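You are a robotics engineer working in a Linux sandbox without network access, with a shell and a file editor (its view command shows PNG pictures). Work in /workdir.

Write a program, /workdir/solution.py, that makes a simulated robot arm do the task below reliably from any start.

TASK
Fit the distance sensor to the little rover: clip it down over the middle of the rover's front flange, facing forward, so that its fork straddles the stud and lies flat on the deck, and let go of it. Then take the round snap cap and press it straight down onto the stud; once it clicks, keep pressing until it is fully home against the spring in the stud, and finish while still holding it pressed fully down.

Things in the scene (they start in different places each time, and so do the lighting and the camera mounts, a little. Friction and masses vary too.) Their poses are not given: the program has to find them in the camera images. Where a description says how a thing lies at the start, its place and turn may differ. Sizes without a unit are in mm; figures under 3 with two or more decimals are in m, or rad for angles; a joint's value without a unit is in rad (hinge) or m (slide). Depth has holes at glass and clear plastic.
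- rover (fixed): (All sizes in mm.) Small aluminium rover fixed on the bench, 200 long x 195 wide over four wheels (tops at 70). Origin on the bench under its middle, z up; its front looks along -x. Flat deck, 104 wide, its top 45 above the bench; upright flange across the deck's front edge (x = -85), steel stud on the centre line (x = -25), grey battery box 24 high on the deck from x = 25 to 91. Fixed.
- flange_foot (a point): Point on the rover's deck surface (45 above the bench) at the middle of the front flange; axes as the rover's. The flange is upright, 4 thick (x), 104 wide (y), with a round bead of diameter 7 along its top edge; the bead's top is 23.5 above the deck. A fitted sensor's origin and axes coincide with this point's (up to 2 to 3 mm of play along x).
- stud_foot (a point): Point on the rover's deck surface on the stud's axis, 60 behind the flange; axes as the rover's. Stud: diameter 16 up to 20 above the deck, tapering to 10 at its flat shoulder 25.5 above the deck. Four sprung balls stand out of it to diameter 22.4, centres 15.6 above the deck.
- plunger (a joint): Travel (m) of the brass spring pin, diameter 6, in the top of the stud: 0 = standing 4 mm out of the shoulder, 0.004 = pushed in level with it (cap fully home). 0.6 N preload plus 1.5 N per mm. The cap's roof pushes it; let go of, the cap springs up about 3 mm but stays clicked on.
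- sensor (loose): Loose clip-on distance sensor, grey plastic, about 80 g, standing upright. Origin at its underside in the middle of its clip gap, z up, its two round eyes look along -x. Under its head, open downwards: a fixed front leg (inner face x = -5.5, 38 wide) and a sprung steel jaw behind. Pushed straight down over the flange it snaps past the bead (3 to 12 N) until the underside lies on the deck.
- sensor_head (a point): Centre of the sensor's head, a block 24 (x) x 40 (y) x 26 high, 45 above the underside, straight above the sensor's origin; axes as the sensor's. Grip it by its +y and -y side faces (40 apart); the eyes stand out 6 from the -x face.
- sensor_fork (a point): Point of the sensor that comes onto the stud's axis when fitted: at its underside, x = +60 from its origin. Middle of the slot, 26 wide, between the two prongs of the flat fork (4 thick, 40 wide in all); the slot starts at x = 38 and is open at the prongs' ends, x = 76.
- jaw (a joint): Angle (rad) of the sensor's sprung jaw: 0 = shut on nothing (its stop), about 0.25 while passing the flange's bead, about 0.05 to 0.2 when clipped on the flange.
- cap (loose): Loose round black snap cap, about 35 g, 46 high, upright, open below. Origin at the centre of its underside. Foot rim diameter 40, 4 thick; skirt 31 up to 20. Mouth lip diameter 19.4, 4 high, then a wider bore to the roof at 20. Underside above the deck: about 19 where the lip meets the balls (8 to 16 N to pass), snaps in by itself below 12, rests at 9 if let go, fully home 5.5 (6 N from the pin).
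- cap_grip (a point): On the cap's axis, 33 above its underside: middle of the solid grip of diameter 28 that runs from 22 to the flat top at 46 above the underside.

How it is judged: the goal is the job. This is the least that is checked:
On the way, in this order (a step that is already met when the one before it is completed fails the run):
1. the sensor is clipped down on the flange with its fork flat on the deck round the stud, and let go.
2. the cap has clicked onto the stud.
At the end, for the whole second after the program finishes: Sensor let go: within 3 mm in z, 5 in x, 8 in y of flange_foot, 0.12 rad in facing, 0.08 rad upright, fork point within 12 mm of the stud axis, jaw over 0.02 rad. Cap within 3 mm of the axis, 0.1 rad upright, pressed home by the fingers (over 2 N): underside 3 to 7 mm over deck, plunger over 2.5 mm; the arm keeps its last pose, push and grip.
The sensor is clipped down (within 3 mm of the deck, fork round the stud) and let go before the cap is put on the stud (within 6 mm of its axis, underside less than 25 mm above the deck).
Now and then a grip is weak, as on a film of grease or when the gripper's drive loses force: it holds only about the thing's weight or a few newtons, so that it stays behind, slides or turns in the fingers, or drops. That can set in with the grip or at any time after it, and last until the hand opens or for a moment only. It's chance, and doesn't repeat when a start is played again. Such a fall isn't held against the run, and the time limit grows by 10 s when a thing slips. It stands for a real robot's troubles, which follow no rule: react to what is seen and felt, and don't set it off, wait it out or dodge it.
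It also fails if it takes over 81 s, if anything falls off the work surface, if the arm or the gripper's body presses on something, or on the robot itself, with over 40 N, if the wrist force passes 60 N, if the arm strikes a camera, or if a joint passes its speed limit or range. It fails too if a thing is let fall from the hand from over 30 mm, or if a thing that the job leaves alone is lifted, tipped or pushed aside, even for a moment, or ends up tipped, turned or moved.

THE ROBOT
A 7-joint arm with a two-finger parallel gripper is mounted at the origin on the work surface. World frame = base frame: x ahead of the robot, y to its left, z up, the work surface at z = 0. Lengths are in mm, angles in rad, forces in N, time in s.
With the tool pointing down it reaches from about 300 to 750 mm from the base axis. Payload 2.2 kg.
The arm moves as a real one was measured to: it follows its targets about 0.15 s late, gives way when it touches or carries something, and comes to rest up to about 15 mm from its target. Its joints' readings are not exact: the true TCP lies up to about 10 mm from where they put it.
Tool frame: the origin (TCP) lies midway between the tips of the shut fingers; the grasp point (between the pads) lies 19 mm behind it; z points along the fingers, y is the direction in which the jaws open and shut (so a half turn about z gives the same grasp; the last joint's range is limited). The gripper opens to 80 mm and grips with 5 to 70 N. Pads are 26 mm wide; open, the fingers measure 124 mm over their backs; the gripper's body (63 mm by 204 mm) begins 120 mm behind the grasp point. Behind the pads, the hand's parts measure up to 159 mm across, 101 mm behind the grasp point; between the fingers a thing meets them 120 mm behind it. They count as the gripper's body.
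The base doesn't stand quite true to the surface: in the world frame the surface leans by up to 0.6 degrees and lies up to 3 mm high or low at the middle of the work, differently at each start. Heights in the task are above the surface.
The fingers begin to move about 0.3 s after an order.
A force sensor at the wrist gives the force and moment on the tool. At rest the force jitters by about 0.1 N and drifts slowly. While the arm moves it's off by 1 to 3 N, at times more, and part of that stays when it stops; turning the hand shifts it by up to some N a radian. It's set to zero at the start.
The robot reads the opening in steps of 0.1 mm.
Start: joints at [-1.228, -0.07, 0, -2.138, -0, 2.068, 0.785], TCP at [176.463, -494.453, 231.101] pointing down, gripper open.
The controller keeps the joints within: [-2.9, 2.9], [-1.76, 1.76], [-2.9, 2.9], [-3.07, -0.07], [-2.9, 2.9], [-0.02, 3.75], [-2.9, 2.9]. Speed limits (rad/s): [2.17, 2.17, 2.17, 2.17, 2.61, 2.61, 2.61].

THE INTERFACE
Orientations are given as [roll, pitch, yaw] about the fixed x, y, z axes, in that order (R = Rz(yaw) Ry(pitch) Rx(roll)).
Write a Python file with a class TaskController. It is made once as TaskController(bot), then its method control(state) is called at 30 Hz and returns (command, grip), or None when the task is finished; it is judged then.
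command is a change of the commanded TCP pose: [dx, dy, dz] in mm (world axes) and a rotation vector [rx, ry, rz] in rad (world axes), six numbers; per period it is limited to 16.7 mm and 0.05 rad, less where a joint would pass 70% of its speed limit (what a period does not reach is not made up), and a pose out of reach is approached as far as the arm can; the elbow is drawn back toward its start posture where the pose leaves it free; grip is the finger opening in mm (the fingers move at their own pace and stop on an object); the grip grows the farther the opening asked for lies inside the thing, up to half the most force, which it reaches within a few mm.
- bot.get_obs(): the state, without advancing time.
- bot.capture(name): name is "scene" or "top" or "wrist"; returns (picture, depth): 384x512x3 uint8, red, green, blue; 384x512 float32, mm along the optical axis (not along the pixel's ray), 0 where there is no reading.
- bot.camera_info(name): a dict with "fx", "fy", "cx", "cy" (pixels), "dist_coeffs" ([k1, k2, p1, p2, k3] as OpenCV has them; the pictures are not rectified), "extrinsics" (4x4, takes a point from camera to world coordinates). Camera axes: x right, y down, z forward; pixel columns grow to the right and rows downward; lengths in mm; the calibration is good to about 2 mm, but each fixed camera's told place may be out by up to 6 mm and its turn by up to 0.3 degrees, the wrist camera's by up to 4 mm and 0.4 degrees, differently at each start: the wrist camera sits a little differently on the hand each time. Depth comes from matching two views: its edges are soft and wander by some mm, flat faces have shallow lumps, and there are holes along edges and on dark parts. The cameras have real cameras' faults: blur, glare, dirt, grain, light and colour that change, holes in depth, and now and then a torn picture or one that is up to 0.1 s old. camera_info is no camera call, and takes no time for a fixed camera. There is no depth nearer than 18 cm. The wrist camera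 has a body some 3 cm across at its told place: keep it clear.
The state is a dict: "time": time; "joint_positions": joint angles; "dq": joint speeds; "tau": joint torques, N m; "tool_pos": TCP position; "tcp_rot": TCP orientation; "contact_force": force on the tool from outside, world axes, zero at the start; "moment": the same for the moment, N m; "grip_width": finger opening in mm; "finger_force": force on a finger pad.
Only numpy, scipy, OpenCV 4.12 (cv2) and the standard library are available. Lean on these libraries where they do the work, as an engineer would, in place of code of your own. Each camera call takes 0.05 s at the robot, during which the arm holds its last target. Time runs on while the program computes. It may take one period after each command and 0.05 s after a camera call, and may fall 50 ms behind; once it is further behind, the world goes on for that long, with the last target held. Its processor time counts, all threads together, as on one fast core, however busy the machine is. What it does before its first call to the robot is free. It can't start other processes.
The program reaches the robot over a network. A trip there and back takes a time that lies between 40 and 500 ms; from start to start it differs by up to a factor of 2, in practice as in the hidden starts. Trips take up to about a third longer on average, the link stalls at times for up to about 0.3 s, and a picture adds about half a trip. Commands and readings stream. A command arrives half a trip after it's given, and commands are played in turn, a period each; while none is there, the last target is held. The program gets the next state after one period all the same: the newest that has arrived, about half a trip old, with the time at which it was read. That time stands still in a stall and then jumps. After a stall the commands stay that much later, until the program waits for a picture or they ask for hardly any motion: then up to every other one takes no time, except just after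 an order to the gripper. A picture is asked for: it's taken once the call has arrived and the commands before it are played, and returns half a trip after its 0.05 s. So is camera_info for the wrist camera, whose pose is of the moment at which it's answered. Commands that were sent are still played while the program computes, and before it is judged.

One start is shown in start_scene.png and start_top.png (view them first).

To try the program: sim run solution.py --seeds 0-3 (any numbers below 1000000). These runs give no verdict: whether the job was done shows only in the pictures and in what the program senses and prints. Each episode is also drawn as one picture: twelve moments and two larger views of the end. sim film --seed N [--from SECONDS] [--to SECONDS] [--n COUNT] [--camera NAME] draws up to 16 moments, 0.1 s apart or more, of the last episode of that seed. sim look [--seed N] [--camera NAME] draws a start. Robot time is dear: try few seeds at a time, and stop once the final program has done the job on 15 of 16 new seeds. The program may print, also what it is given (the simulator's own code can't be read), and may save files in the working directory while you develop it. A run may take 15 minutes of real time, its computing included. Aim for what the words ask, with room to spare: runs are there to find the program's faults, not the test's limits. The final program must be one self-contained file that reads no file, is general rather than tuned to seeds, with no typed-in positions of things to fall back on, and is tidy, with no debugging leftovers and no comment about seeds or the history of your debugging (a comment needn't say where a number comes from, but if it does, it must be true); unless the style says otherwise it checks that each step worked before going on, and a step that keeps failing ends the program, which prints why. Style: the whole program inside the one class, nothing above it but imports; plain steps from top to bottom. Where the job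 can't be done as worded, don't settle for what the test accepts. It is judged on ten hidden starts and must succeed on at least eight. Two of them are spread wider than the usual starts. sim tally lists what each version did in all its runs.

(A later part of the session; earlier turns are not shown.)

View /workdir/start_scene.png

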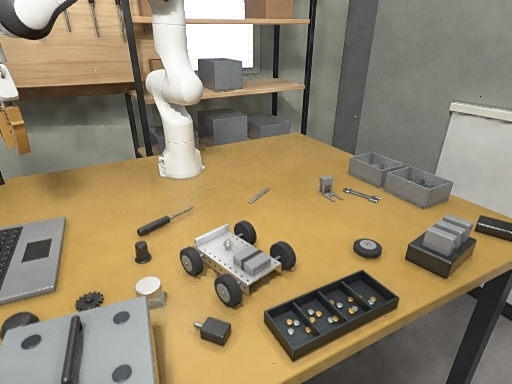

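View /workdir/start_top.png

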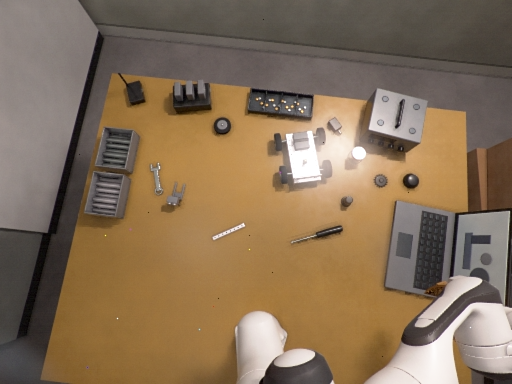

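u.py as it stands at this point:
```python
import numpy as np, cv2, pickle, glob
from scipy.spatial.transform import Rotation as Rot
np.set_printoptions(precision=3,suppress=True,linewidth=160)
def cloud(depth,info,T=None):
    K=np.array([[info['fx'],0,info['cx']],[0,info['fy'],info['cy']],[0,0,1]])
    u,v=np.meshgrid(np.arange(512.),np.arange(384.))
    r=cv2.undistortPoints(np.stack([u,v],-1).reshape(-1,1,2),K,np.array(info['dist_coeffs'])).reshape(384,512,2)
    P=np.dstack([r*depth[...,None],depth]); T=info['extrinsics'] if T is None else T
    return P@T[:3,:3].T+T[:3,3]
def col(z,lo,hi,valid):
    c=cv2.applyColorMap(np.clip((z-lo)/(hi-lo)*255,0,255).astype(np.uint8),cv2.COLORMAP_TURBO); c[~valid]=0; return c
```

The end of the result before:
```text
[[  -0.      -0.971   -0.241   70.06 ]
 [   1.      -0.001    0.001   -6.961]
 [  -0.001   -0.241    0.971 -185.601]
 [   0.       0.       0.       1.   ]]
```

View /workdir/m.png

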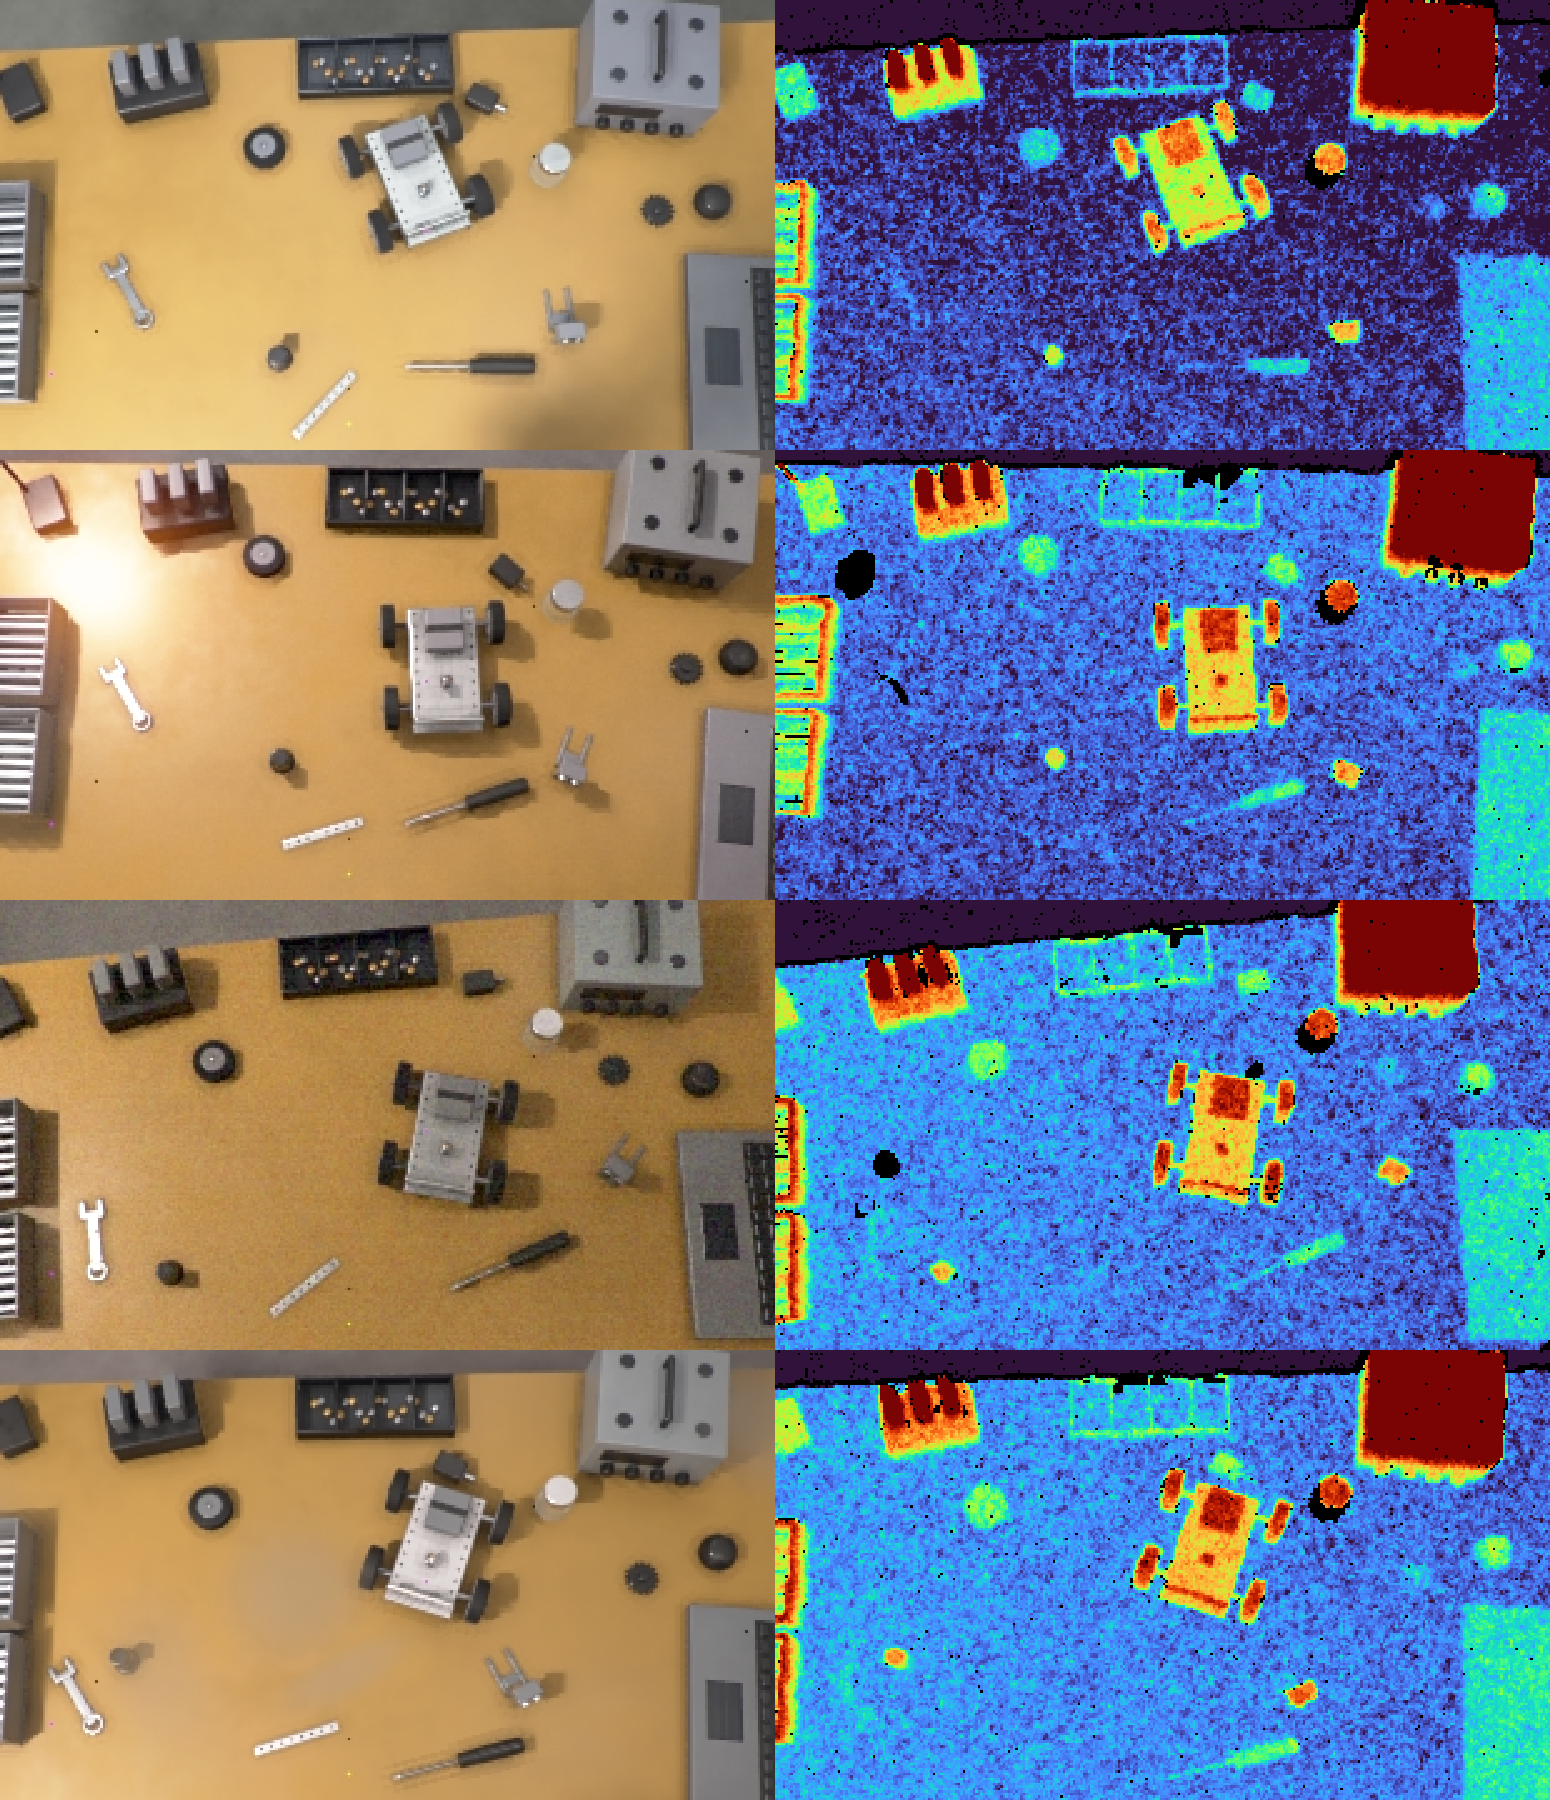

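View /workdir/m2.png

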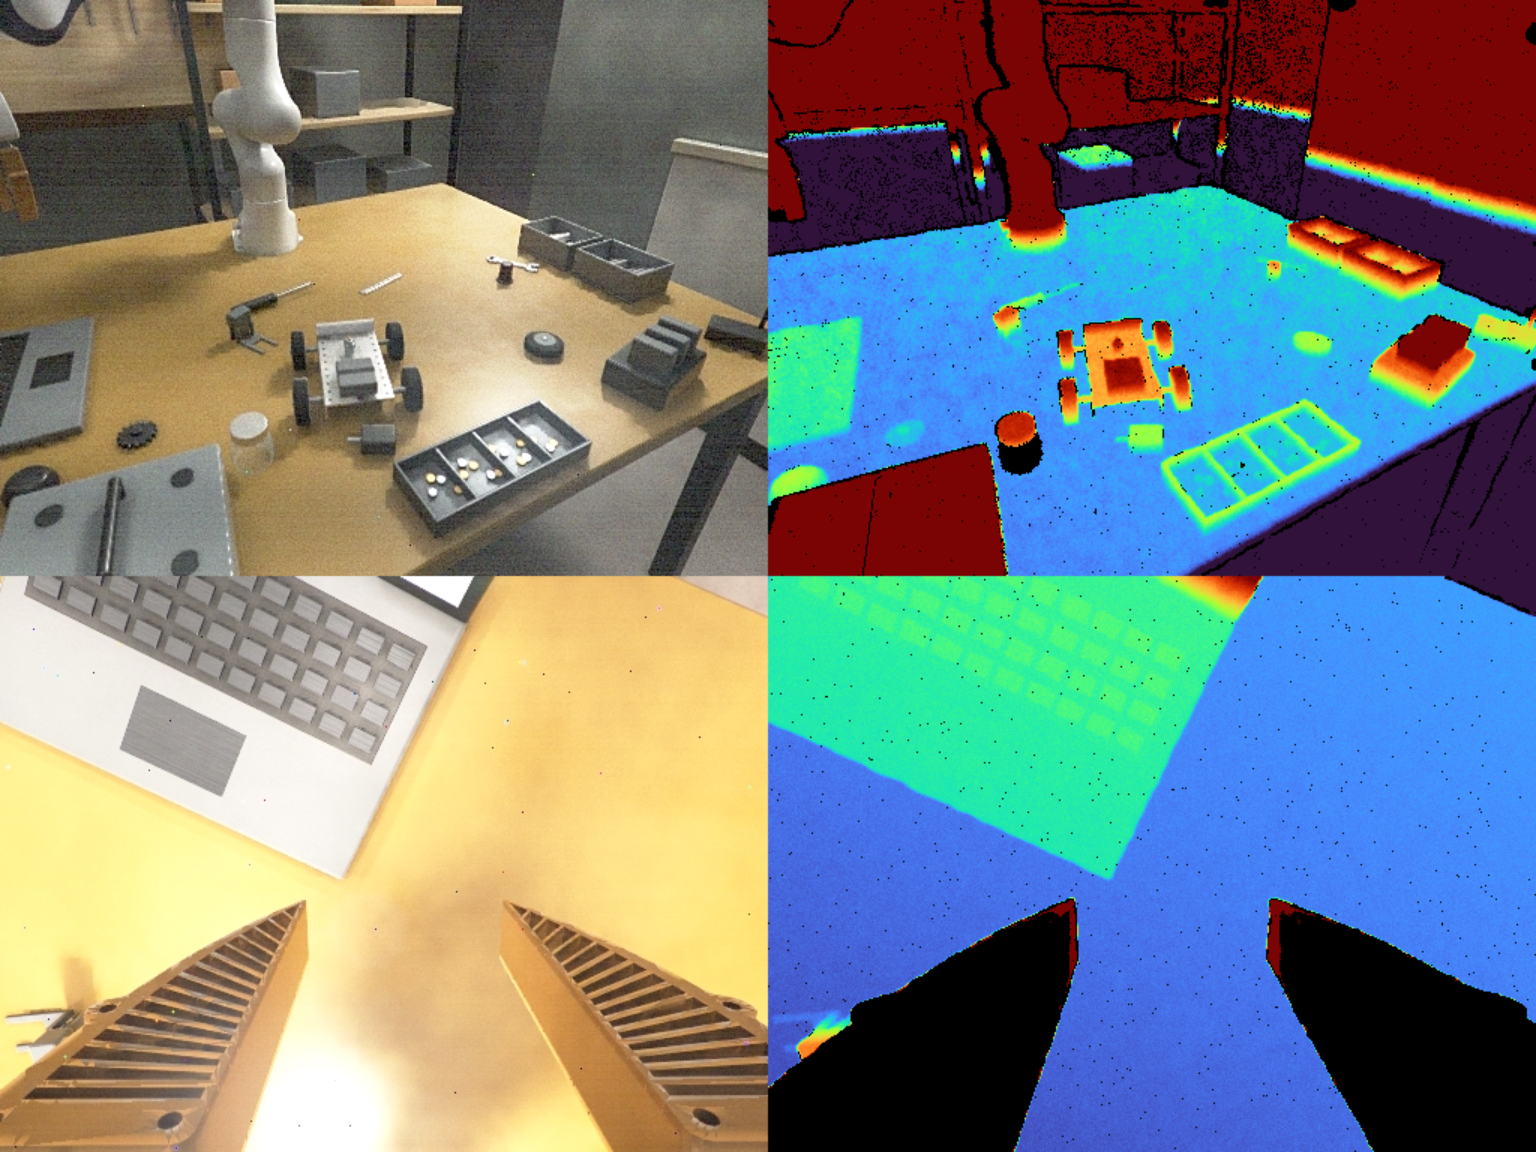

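```bash
cd /workdir; cat > t1.py <<'E'
from u import *
import time
from scipy import ndimage as ndi
def plane(P):
    q=P[(np.abs(P[:,2])<25)][::7]
    A=np.c_[q[:,:2],np.ones(len(q))]; keep=np.ones(len(q),bool)
    for tol in (10,7,6,5):
        c=np.linalg.lstsq(A[keep],q[keep,2],rcond=None)[0]; keep=np.abs(A@c-q[:,2])<tol
    return c
rows=[]
for f in sorted(glob.glob('d/s*.pkl')):
    o=pickle.load(open(f,'rb')); print(f)
    ims=[]
    for n in ('top','scene'):
        (im,d),info=o[n]
        dm=cv2.medianBlur(d,3)
        P=cloud(dm,info); ok=(dm>0)&(P[...,0]>150)&(P[...,0]<850)&(np.abs(P[...,1])<600)
        c=plane(P[ok]); h=P[...,2]-P[...,:2]@c[:2]-c[2]
        lab,k=ndi.label(ok&(h>30))
        print(' ',n,c, c[0]*500+c[2])
        for i,sl in enumerate(ndi.find_objects(lab)):
            m=lab[sl]==i+1
            if m.sum()<12: continue
            p=P[sl][m];hh=h[sl][m]; top=np.percentile(hh,80)
            t=p[hh>top-10]
            r=cv2.minAreaRect(t[:,:2].astype(np.float32))
            if max(r[1])<70: print('    ',m.sum(),np.mean(t,0)[:2].round(),round(top,1),np.round(sorted(r[1])),im[sl][m].mean(0).round())
E
python3 t1.py
```

```text
d/s0_1356.pkl
  top [-0.01   0.005 -0.559] -5.685518761769025
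     131 [ 677. -245.] 66.0 [45. 49.] [202. 201. 195.]
     134 [ 631. -124.] 64.1 [22. 57.] [75. 71. 67.]
     30 [ 619. -513.] 36.4 [18. 31.] [64. 63. 63.]
     113 [575.  34.] 63.8 [22. 46.] [81. 77. 73.]
     92 [ 408. -243.] 56.2 [23. 38.] [162. 160. 161.]
     41 [390. 198.] 43.3 [22. 24.] [110. 106. 104.]
  scene [-0.007  0.002 -1.166] -4.653895385726533
     97 [ 265. -447.] 395.4 [ 7. 16.] [116. 112. 102.]
     607 [ 250. -462.] 319.7 [23. 29.] [80. 62. 43.]
     69 [394. 187.] 48.4 [26. 44.] [144. 139. 128.]
     221 [ 416. -258.] 56.3 [38. 44.] [103. 100.  92.]
     458 [ 689. -257.] 65.4 [48. 56.] [176. 176. 164.]
     147 [ 622. -522.] 32.5 [24. 37.] [63. 63. 61.]
d/s1_1355.pkl
  top [ 0.009 -0.001 -4.395] 0.24481727715137858
     27 [833. 590.] 34.6 [20. 25.] [233. 201. 187.]
     130 [ 697. -236.] 66.1 [47. 50.] [174. 161. 153.]
     111 [ 661. -128.] 64.0 [19. 46.] [62. 53. 46.]
     116 [652.  43.] 67.3 [23. 57.] [84. 70. 55.]
     45 [ 622. -518.] 33.1 [24. 38.] [63. 57. 55.]
     123 [518.  32.] 68.8 [19. 42.] [77. 65. 53.]
     43 [437. 201.] 44.8 [22. 22.] [93. 80. 69.]
     92 [ 423. -240.] 53.5 [27. 39.] [146. 135. 132.]
  scene [ 0.011  0.001 -9.709] -4.122072059582307
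     51 [439. 203.] 41.8 [24. 36.] [77. 64. 44.]
     207 [ 427. -239.] 56.1 [38. 43.] [127. 116. 105.]
     435 [ 703. -236.] 65.3 [45. 53.] [166. 157. 140.]
d/s2_1359.pkl
  top [0.005 0.007 1.549] 3.943225516517746
     123 [ 722. -263.] 65.7 [44. 50.] [192. 180. 170.]
     14 [842. 590.] 32.3 [13. 20.] [82. 77. 71.]
     92 [651. -28.] 63.1 [19. 50.] [51. 39. 33.]
     46 [ 626. -514.] 33.7 [26. 34.] [54. 48. 45.]
     87 [ 477. -342.] 55.0 [29. 36.] [104.  95.  88.]
     46 [395. 357.] 45.0 [19. 24.] [71. 61. 47.]
  scene [ 0.002  0.012 -3.533] -2.337096298398502
     51 [ 191. -450.] 470.1 [ 6. 23.] [134. 126. 109.]
     1263 [ 268. -455.] 398.0 [15. 33.] [149. 131. 102.]
     46 [393. 361.] 44.8 [26. 26.] [88. 73. 48.]
     259 [ 478. -341.] 56.0 [32. 45.] [114. 107.  92.]
     472 [ 722. -266.] 64.3 [48. 58.] [168. 162. 144.]
     110 [ 620. -516.] 31.4 [24. 33.] [75. 74. 69.]
d/s3_1354.pkl
  top [-0.001  0.007  5.857] 5.370307161163114
     15 [ 772. -102.] 31.3 [16. 17.] [78. 74. 72.]
     117 [726. -10.] 66.5 [25. 43.] [70. 60. 49.]
     141 [ 705. -258.] 66.7 [45. 49.] [210. 197. 189.]
     117 [ 666. -171.] 65.1 [22. 54.] [72. 63. 55.]
     35 [ 622. -512.] 34.0 [21. 34.] [67. 64. 62.]
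     46 [470. 412.] 46.9 [20. 28.] [135. 116.  96.]
     89 [ 399. -188.] 56.7 [24. 39.] [152. 144. 138.]
  scene [-0.004  0.009 12.209] 10.079672724655435
     44 [463. 413.] 41.7 [22. 47.] [124. 111. 105.]
     195 [ 398. -192.] 55.7 [35. 56.] [92. 89. 76.]
     492 [ 708. -265.] 65.2 [48. 53.] [183. 175. 156.]
     93 [ 619. -522.] 32.0 [20. 23.] [63. 62. 63.]
     15 [ 844. -322.] 66.4 [ 0. 12.] [140. 127. 100.]
d/s4_2100.pkl
  top [-0.007 -0.002  2.76 ] -0.8705204309481016
     120 [ 749. -241.] 64.7 [45. 46.] [163. 147. 139.]
     65 [690.  23.] 68.3 [16. 37.] [39. 30. 20.]
     12 [660.  33.] 40.1 [12. 21.] [38. 27. 13.]
     50 [ 609. -516.] 34.4 [25. 34.] [51. 46. 42.]
     96 [ 536. -212.] 57.8 [28. 40.] [125. 113. 107.]
     46 [482. 287.] 42.7 [24. 24.] [80. 68. 56.]
  scene [-0.008 -0.001 12.111] 7.886140259798488
     58 [485. 285.] 43.7 [23. 48.] [91. 78. 59.]
     22 [839. 593.] 32.5 [12. 19.] [77. 77. 78.]
     255 [ 544. -218.] 56.8 [33. 41.] [150. 140. 135.]
     551 [ 761. -244.] 66.0 [49. 52.] [227. 222. 218.]
     131 [ 620. -521.] 32.4 [25. 29.] [90. 90. 89.]
d/s5_2130.pkl
  top [-0.     0.009 -2.335] -2.388763992393194
     30 [835. 590.] 35.6 [20. 30.] [84. 85. 90.]
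     112 [758. 138.] 66.8 [24. 42.] [81. 76. 73.]
     133 [ 674. -288.] 65.9 [47. 52.] [184. 187. 193.]
     40 [ 615. -517.] 33.1 [26. 36.] [72. 73. 77.]
     111 [623. 159.] 66.4 [16. 47.] [76. 73. 72.]
     111 [599.  -7.] 66.5 [19. 52.] [77. 75. 75.]
     37 [ 426. -328.] 43.5 [21. 21.] [84. 81. 80.]
     88 [445. 234.] 57.6 [23. 42.] [176. 174. 177.]
  scene [-0.002  0.007  1.096] 0.11523609841702764
     139 [450. 230.] 54.7 [40. 49.] [138. 122.  96.]
     92 [ 433. -328.] 46.4 [33. 35.] [73. 58. 40.]
     110 [ 625. -520.] 33.1 [25. 31.] [71. 67. 62.]
d/s6_2183.pkl
  top [-0.006 -0.003  7.249] 4.4595444982359655
     28 [832. 592.] 35.2 [15. 35.] [74. 65. 64.]
     143 [ 680. -311.] 66.6 [46. 50.] [150. 135. 126.]
     17 [ 633. -185.] 59.9 [ 9. 24.] [35. 29. 18.]
     49 [ 600. -192.] 66.8 [17. 44.] [38. 26. 16.]
     19 [ 623. -511.] 33.8 [16. 17.] [57. 49. 51.]
     98 [480. 364.] 55.6 [27. 47.] [160. 142. 137.]
     43 [ 391. -277.] 43.2 [23. 24.] [89. 75. 66.]
     41 [ 243. -450.] 296.3 [ 5. 15.] [146. 100.  59.]
  scene [-0.005  0.002  7.174] 4.593590939614529
     141 [488. 361.] 56.8 [42. 47.] [115. 105.  93.]
     105 [ 402. -276.] 42.9 [30. 42.] [106.  98.  89.]
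     171 [ 628. -521.] 32.7 [26. 31.] [77. 75. 72.]
d/s7_2298.pkl
  top [ 0.009  0.007 -4.513] -0.24177763552536913
     16 [833. 593.] 31.9 [15. 28.] [87. 80. 77.]
     138 [ 682. -256.] 65.8 [46. 51.] [206. 194. 182.]
     30 [ 617. -524.] 32.8 [16. 35.] [59. 54. 51.]
     80 [ 537. -305.] 56.2 [23. 35.] [128. 119. 109.]
     42 [437. 276.] 45.5 [19. 28.] [87. 76. 64.]
  scene [0.002 0.009 3.99 ] 4.790202998958758
     893 [ 262. -451.] 352.3 [20. 44.] [137. 112.  85.]
     53 [444. 276.] 44.4 [22. 42.] [72. 63. 51.]
     19 [838. 589.] 31.7 [15. 16.] [69. 69. 70.]
     328 [ 542. -301.] 57.0 [42. 46.] [104.  99.  91.]
     455 [ 690. -258.] 65.1 [46. 57.] [138. 130. 123.]
     153 [ 619. -521.] 32.5 [27. 42.] [62. 60. 57.]
```

```bash
cd /workdir; cat > e1.py <<'E'
import numpy as np, cv2, pickle, os
from scipy import ndimage as ndi
from scipy.spatial.transform import Rotation as Rot
class TaskController:
    def __init__(s,bot):
        s.bot=bot; s.g=s.run(); s.log=[]; s.shots=[]; s.grip=80.; s.rays={}
    def control(s,st):
        s.st=st
        c=next(s.g,None)
        if c is None:
            pickle.dump((s.log,s.shots,s.found),open(f'/workdir/d/e1_{int(s.found[0][0])}.pkl','wb')); return None
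        s.log.append((st,s.p.copy(),s.R.as_rotvec()))
        return c,s.grip
    def cloud(s,d,info):
        K=np.array([[info['fx'],0,info['cx']],[0,info['fy'],info['cy']],[0,0,1]])
        u,v=np.meshgrid(np.arange(512.),np.arange(384.))
        r=cv2.undistortPoints(np.stack([u,v],-1).reshape(-1,1,2),K,np.array(info['dist_coeffs'])).reshape(384,512,2)
        T=info['extrinsics']; return np.dstack([r*d[...,None],d])@T[:3,:3].T+T[:3,3]
    def survey(s):
        im,d=s.bot.capture('top'); d=cv2.medianBlur(d,3); P=s.cloud(d,s.bot.camera_info('top'))
        ok=(d>0)&(P[...,0]>150)&(P[...,0]<850)&(np.abs(P[...,1])<600)
        q=P[ok&(np.abs(P[...,2])<25)][::7]
        A=np.c_[q[:,:2],np.ones(len(q))]; keep=np.ones(len(q),bool)
        for tol in (10,7,6,5):
            c=np.linalg.lstsq(A[keep],q[keep,2],rcond=None)[0]; keep=np.abs(A@c-q[:,2])<tol
        h=P[...,2]-P[...,:2]@c[:2]-c[2]
        lab,k=ndi.label(ok&(h>30)); B=[]
        for i,sl in enumerate(ndi.find_objects(lab)):
            m=lab[sl]==i+1
            if m.sum()<12: continue
            p=P[sl][m];hh=h[sl][m]; top=np.percentile(hh,80); t=p[hh>top-10]
            r=cv2.minAreaRect(t[:,:2].astype(np.float32)); B.append((t.mean(0)[:2],top,*sorted(r[1]),p))
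        sen=min(B,key=lambda b:((b[1]-56)/2)**2+((b[2]-25)/4)**2+((b[3]-39)/4)**2)[0]
        cap=min(B,key=lambda b:((b[1]-44)/2)**2+((b[2]-22)/4)**2+((b[3]-24)/4)**2)[0]
        b=min([b for b in B if 40<b[1]<70 and len(b[4])>800],key=lambda b:abs(b[4][:,1].mean()))
        return sen,cap,b[4].mean(0)[:2]
    def move(s,p,yaw,v=350,wait=20):
        p0=s.p.copy(); R1=Rot.from_euler('xyz',[np.pi,0,yaw]); w=(R1*s.R.inv()).as_rotvec()
        n=int(max(np.linalg.norm(p-p0)/v*1.5,np.linalg.norm(w)/0.9*1.5,0.4)*30)
        prev=0
        for i in range(1,n+1):
            u=i/n; u=u*u*(3-2*u); d=u-prev; prev=u
            s.p=s.p+(p-p0)*d; s.R=Rot.from_rotvec(w*d)*s.R
            yield np.r_[(p-p0)*d,w*d]
        for i in range(wait): yield np.zeros(6)
    def shot(s,tag):
        a=s.bot.capture('wrist'); s.shots.append((tag,a,s.bot.camera_info('wrist'),s.st))
        print(tag,s.st['time'],(s.st['tool_pos']-s.p).round(2),(Rot.from_euler('xyz',s.st['tcp_rot'])*s.R.inv()).as_rotvec().round(4),s.st['contact_force'].round(1))
    def run(s):
        s.p=np.array([176.463,-494.453,231.101]); s.R=Rot.from_euler('xyz',[np.pi,0,-1.228])
        s.found=sen,cap,rov=s.survey(); print(s.found)
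        for tag,xy,zs in (('sen',sen,(130,75)),('rov',rov-[50,0],(150,105)),('cap',cap,(120,60))):
            for z in zs:
                yield from s.move(np.r_[xy,z],0); s.shot(f'{tag}{z}')
            if tag=='cap':
                for dp in ([2,0,0],[2,0,0],[-2,0,0],[-2,0,0],[0,2,0],[0,2,0],[0,-2,0],[0,-2,0],[0,0,2],[0,0,2],[0,0,-2]):
                    yield from s.move(s.p+dp,0,wait=14); print(dp,(s.st['tool_pos']-s.p).round(2))
            yield from s.move(np.r_[xy,140],0,wait=0)
E
time sim run e1.py --seeds 1-2; ls d pics
```

```text
seed 1: ran (24.52 s)
  peaks (forces smoothed over 0.04 s; joint_speed as a share of its limit): {'wrist_N': 2.78, 'joint_speed': 0.37}
  printed:
    (array([ 408.33918118, -243.29612372]), array([389.76737347, 198.19347202]), array([668.78938236, -25.18519116]))
    sen130 2.8667 [-5.63  2.36 -1.54] [ 0.004   0.0143 -0.0162] [ 0.2  1.1 -0. ]
    sen75 4.3 [-1.11  2.91 -4.53] [ 0.015   0.0063 -0.0067] [0.3 0.9 0.1]
    rov150 6.9833 [ 2.4   0.84 -3.69] [ 0.0096 -0.0214  0.0145] [ 0.3  0.9 -0.1]
    rov105 8.4583 [-3.46 -0.18 -4.94] [0.0017 0.0173 0.0153] [0.2 0.9 0.1]
    cap120 11.2667 [-1.34 -3.42 -2.12] [-0.0169  0.0203  0.023 ] [ 0.5  0.8 -0.1]
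    cap60 12.725 [-3.88  0.35 -4.45] [0.0041 0.0184 0.0158] [0.  0.9 0. ]
    [2, 0, 0] [-4.42 -0.32 -3.81]
    [2, 0, 0] [-4.56 -0.46 -2.82]
    [-2, 0, 0] [-2.99  0.4  -2.8 ]
    [-2, 0, 0] [-1.4   1.22 -2.8 ]
    [0, 2, 0] [-2.23  0.81 -2.8 ]
    [0, 2, 0] [-3.06  0.4  -2.8 ]
    [0, -2, 0] [-2.17  0.68 -2.8 ]
    [0, -2, 0] [-1.35  1.1  -2.79]
    [0, 0, 2] [-1.39  1.2  -4.79]
    [0, 0, 2] [-0.51  1.64 -5.2 ]
    [0, 0, -2] [-0.49  1.63 -3.19]
seed 2: ran (25.02 s)
  peaks (forces smoothed over 0.04 s; joint_speed as a share of its limit): {'wrist_N': 2.99, 'joint_speed': 0.28}
  printed:
    (array([ 477.27988113, -341.91519883]), array([394.57903098, 357.32894082]), array([554.04731411, -92.95132882]))
    sen130 2.9167 [-3.91  3.93 -2.07] [ 0.0105  0.0048 -0.0183] [0.1 0.3 0.1]
    sen75 4.35 [-0.54  2.39 -4.52] [ 0.0127  0.0054 -0.0164] [-0.1  0.3 -0.1]
    rov150 6.825 [-2.15 -3.58 -2.69] [-0.0046  0.0249  0.0208] [ 0.2 -0.1  0.2]
    rov105 8.3833 [-3.97  0.24 -4.8 ] [0.0055 0.0175 0.0221] [-0.2  0.2  0.2]
    cap120 11.775 [-2.97 -1.4  -2.44] [0.0072 0.0046 0.0139] [0.1 0.2 0.2]
    cap60 13.2583 [-3.32 -0.34 -4.62] [-0.0013  0.017   0.0183] [-0.2  0.5  0.3]
    [2, 0, 0] [-1.99 -3.06 -5.19]
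    [2, 0, 0] [-1.31 -3.86 -4.7 ]
    [-2, 0, 0] [-0.4  -2.88 -5.03]
    [-2, 0, 0] [ 0.62 -1.99 -5.26]
    [0, 2, 0] [-0.48 -2.9  -5.38]
    [0, 2, 0] [-1.19 -3.64 -5.21]
    [0, -2, 0] [ 0.04 -3.04 -5.26]
    [0, -2, 0] [ 1.   -2.14 -5.29]
    [0, 0, 2] [ 1.58 -1.36 -5.45]
    [0, 0, 2] [ 2.35 -0.73 -5.55]
    [0, 0, -2] [ 2.35 -0.74 -3.55]
seed 1 drawn, picture: /workdir/pics/film_10_1.png
seed 2 drawn, picture: /workdir/pics/film_10_2.png
2 run
d:
e1_408.pkl
e1_477.pkl
s0_1356.pkl
s1_1355.pkl
s2_1359.pkl
s3_1354.pkl
s4_2100.pkl
s5_2130.pkl
s6_2183.pkl
s7_2298.pkl

pics:
film_10_1.png
film_10_2.png
look_1.png
look_2.png
look_3.png
look_4.png
look_5.png
look_6.png
look_7.png
look_8.png

real	0m22.219s
user	0m0.020s
sys	0m0.012s
```

```bash
cd /workdir; python3 -c "
from u import *
for k,f in enumerate(sorted(glob.glob('d/e1*.pkl'))):
    log,shots,found=pickle.load(open(f,'rb'))
    T=[]
    for tag,(im,d),info,st in shots:
        P=cloud(d,info)
        T.append(np.hstack([im[60:330,100:420,::-1],col(P[...,2],-10,80,d>0)[60:330,100:420]]))
    cv2.imwrite(f'm{k}.png',cv2.resize(np.vstack([np.hstack(T[i:i+2]) for i in (0,2,4)]),None,fx=1.5,fy=1.5,interpolation=cv2.INTER_CUBIC))
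"; python3 -c "import matplotlib"
```

View /workdir/m0.png

View /workdir/m1.png

```text
Traceback (most recent call last):
  File "<string>", line 1, in <module>
    import matplotlib
ModuleNotFoundError: No module named 'matplotlib'
```

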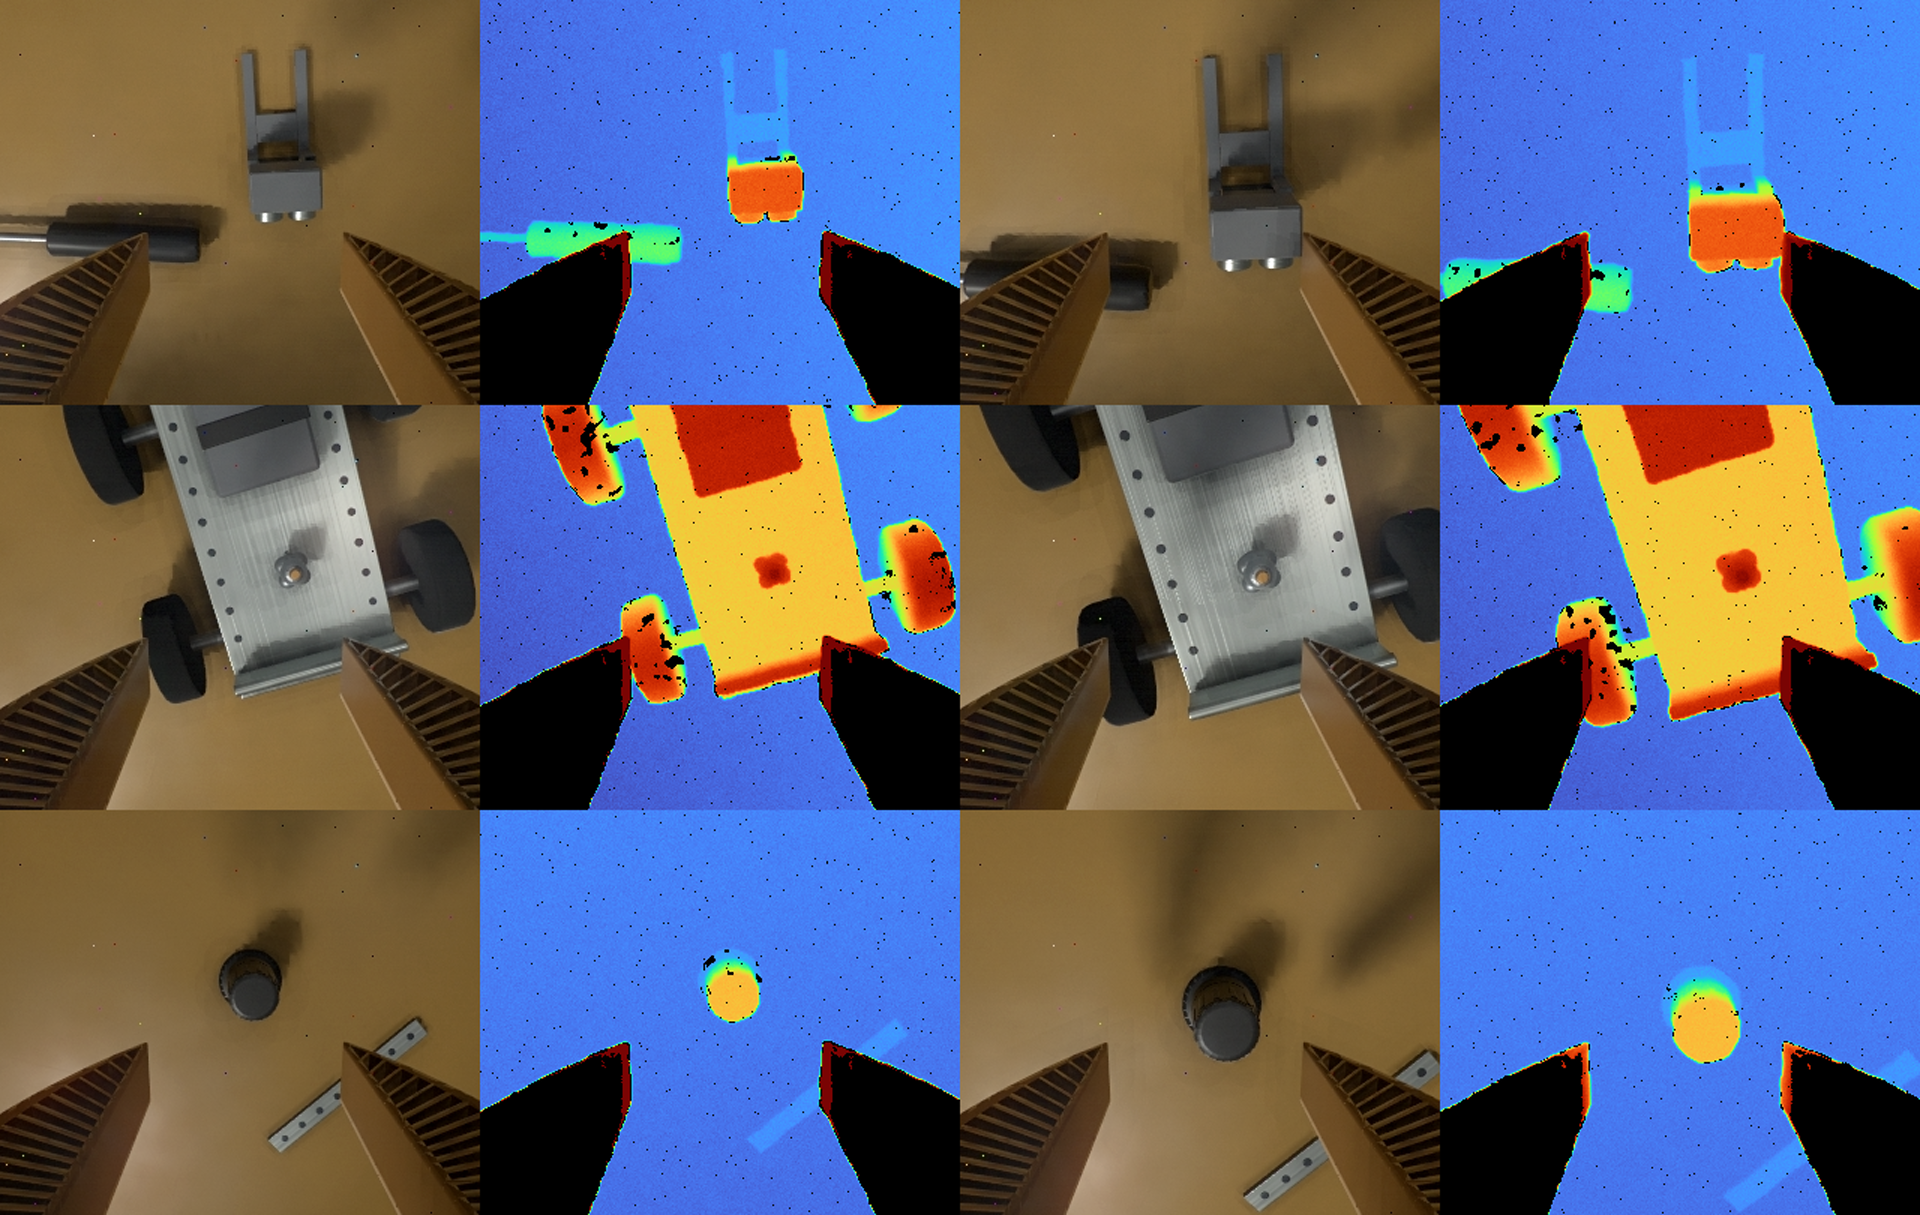

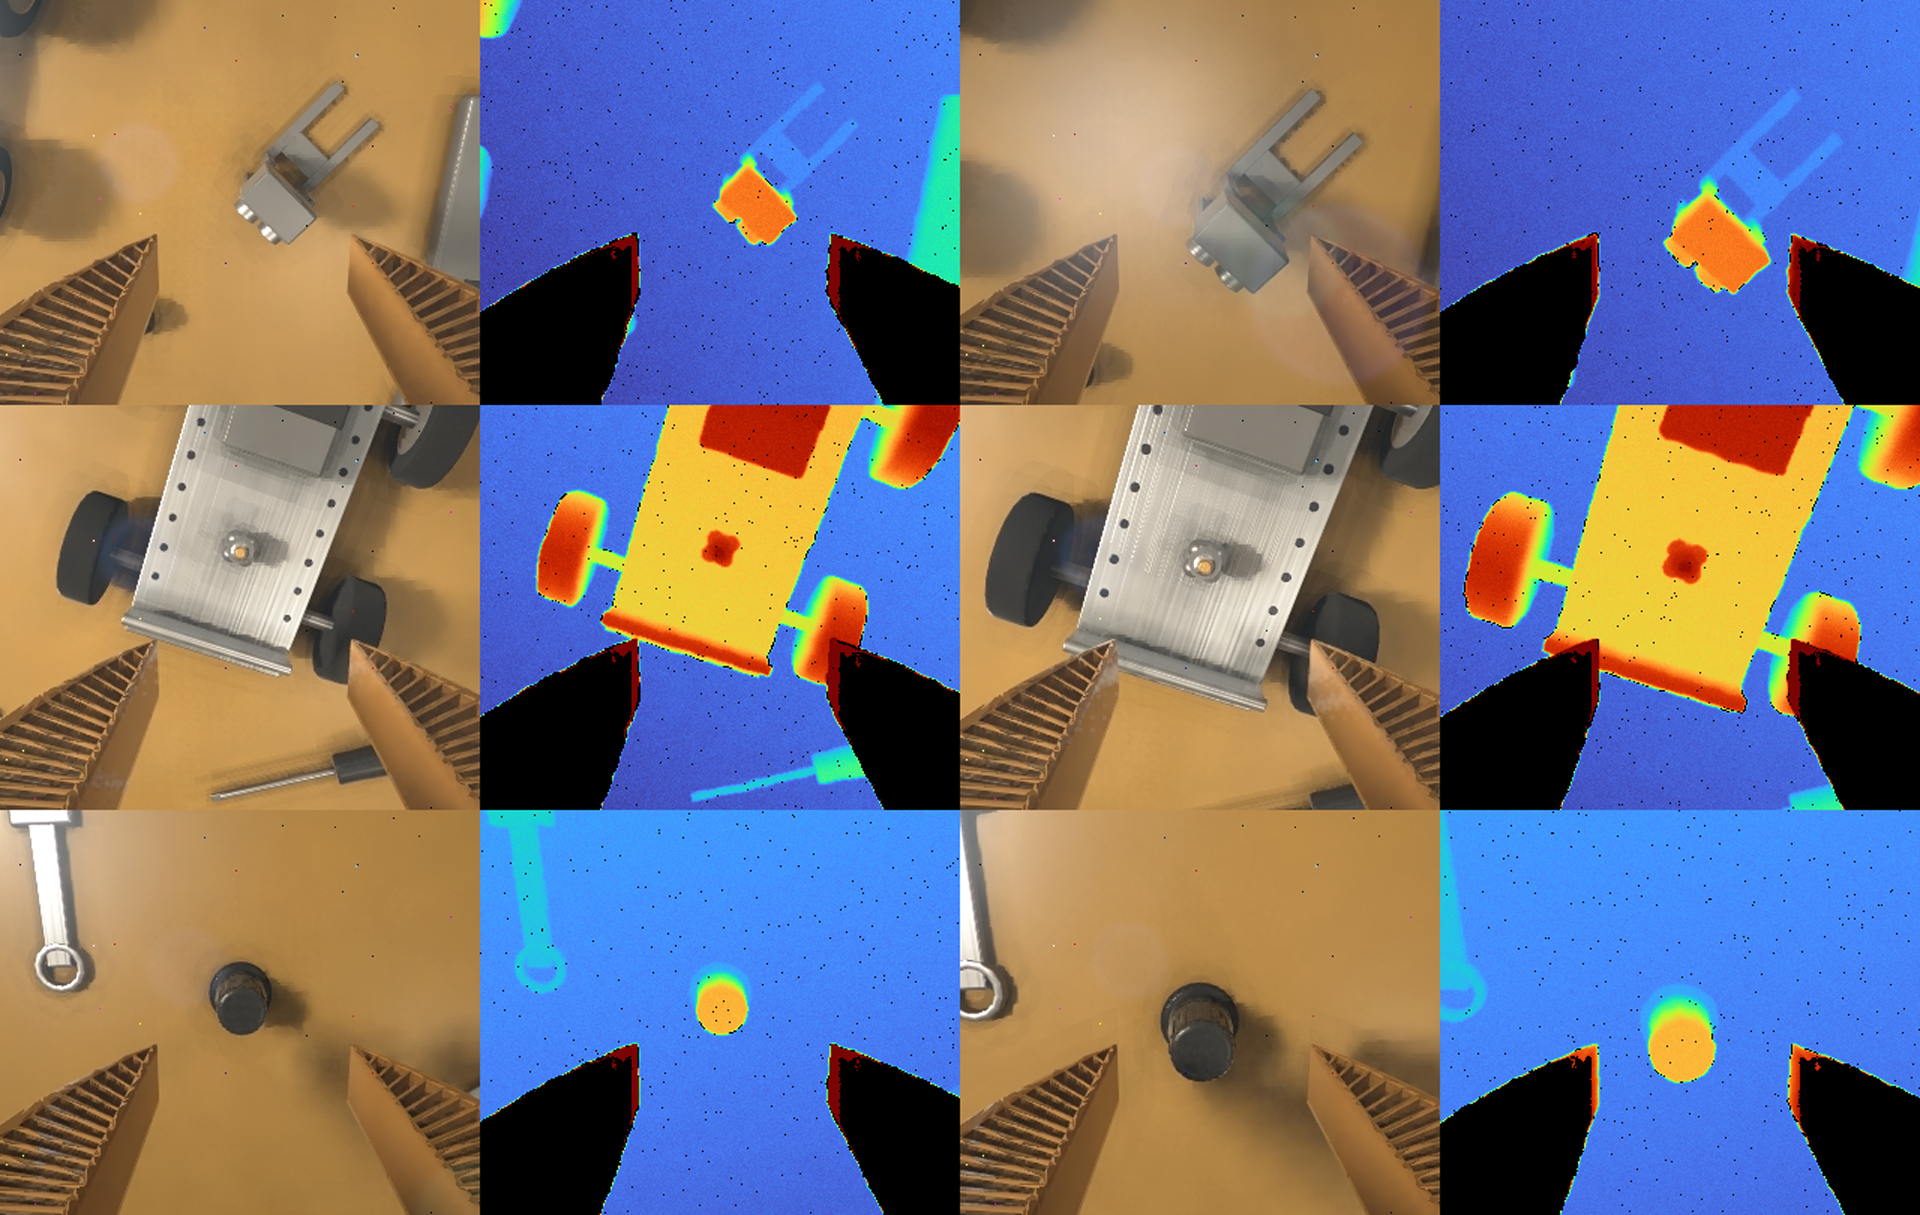

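```bash
cd /workdir; cat >> u.py <<'E'
DH=[(0,333,0),(0,0,-np.pi/2),(0,316,np.pi/2),(82.5,0,np.pi/2),(-82.5,384,-np.pi/2),(0,0,np.pi/2),(88,0,np.pi/2)]
def fk(q,L=107+209.):
    T=np.eye(4);Z=[];O=[]
    for (a,d,al),t in zip(DH,q):
        ca,sa,c,s=np.cos(al),np.sin(al),np.cos(t),np.sin(t)
        T=T@np.array([[c,-s,0,a],[s*ca,c*ca,-sa,-sa*d],[s*sa,c*sa,ca,ca*d],[0,0,0,1]]);Z.append(T[:3,2]);O.append(T[:3,3])
    E=np.eye(4);E[:3,:3]=Rot.from_euler('z',-np.pi/4).as_matrix();E[2,3]=L;T=T@E
    J=np.array([np.r_[np.cross(z,T[:3,3]-o),z] for z,o in zip(Z,O)]).T
    return T,J
def plot(series,name,W=1800,H=170):
    rows=[]
    for lab,t,ys in series:
        im=np.full((H,W,3),255,np.uint8); ys=np.atleast_2d(ys); lo,hi=ys.min(),ys.max(); hi+=1e-9
        X=lambda t_:((t_-t[0])/(t[-1]-t[0])*(W-1))
        for s in range(int(t[0])+1,int(t[-1])+1): cv2.line(im,(int(X(s)),0),(int(X(s)),H),(230,230,230)); cv2.putText(im,str(s),(int(X(s)),H-3),0,.35,(0,0,0))
        y0=int(H-5-(0-lo)/(hi-lo)*(H-10)); cv2.line(im,(0,y0),(W,y0),(180,180,180))
        for y,c in zip(ys,[(0,0,220),(0,150,0),(220,0,0),(0,0,0)]):
            cv2.polylines(im,[np.c_[X(t),H-5-(y-lo)/(hi-lo)*(H-10)].astype(np.int32)],False,c,1,cv2.LINE_AA)
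        cv2.putText(im,f'{lab} [{lo:.3f},{hi:.3f}]',(5,14),0,.5,(0,0,0)); im[-1]=0; rows.append(im)
    cv2.imwrite(name,np.vstack(rows))
E
python3 -c "
from u import *
log,shots,found=pickle.load(open('d/e1_408.pkl','rb'))
st=log[0][0];T,J=fk(st['joint_positions']);print(T,st['tool_pos'])
for st,p,r in log[::100]: T,J=fk(st['joint_positions']);print(T[:3,3]-st['tool_pos'],st['joint_positions'])
t=np.array([l[0]['time'] for l in log]);Q=np.array([l[0]['joint_positions'] for l in log]);tau=np.array([l[0]['tau'] for l in log])
q=Q[0].copy();QC=[]
for st,p,r in log:
    for i in range(3):
        T,J=fk(q);e=np.r_[p-T[:3,3],(Rot.from_rotvec(r)*Rot.from_matrix(T[:3,:3]).inv()).as_rotvec()]
        q=q+np.linalg.solve(np.vstack([J,np.eye(7)[2]]),np.r_[e,st['joint_positions'][2]-q[2]])
    QC.append(q)
QC=np.array(QC);n=np.arange(len(t))/30
S=[(f'q{j+1} err',n,np.clip(np.roll(QC[:,j],8)-Q[:,j],-.03,.03)) for j in range(7)]+[('q3',n,Q[:,2]),('F',n,np.array([l[0]['contact_force'] for l in log]).T),('dt',n,t-n)]
plot(S,'m.png',H=130)
plot([(f'q{j+1}',n[-330:],np.array([QC[-330:,j],Q[-330:,j]])-Q[-200,j]) for j in range(7)],'m2.png',H=150)
"
```

View /workdir/m.png

```text
[[   0.337   -0.942   -0.001  176.408]
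 [  -0.942   -0.337    0.003 -494.286]
 [  -0.003   -0.      -1.     225.75 ]
 [   0.       0.       0.       1.   ]] [ 176.412 -494.297  229.45 ]
[-0.004  0.01  -3.7  ] [-1.228 -0.067  0.    -2.138  0.     2.068  0.785]
[-0.049  0.061 -3.699] [-0.71   0.007  0.172 -2.474  0.01   2.46   0.249]
[-0.054  0.016 -3.7  ] [-0.209  0.326  0.179 -1.916 -0.067  2.221  0.772]
[-0.063 -0.036 -3.699] [ 0.254 -0.152  0.218 -2.567  0.047  2.399  1.198]
[-0.051  0.018 -3.7  ] [ 0.39  -0.019  0.078 -2.596  0.022  2.566  1.219]
[-0.05   0.015 -3.7  ] [ 0.438 -0.019  0.036 -2.596  0.019  2.566  1.23 ]
[-0.037  0.02  -3.7  ] [ 0.449 -0.023  0.022 -2.596  0.018  2.566  1.23 ]
```

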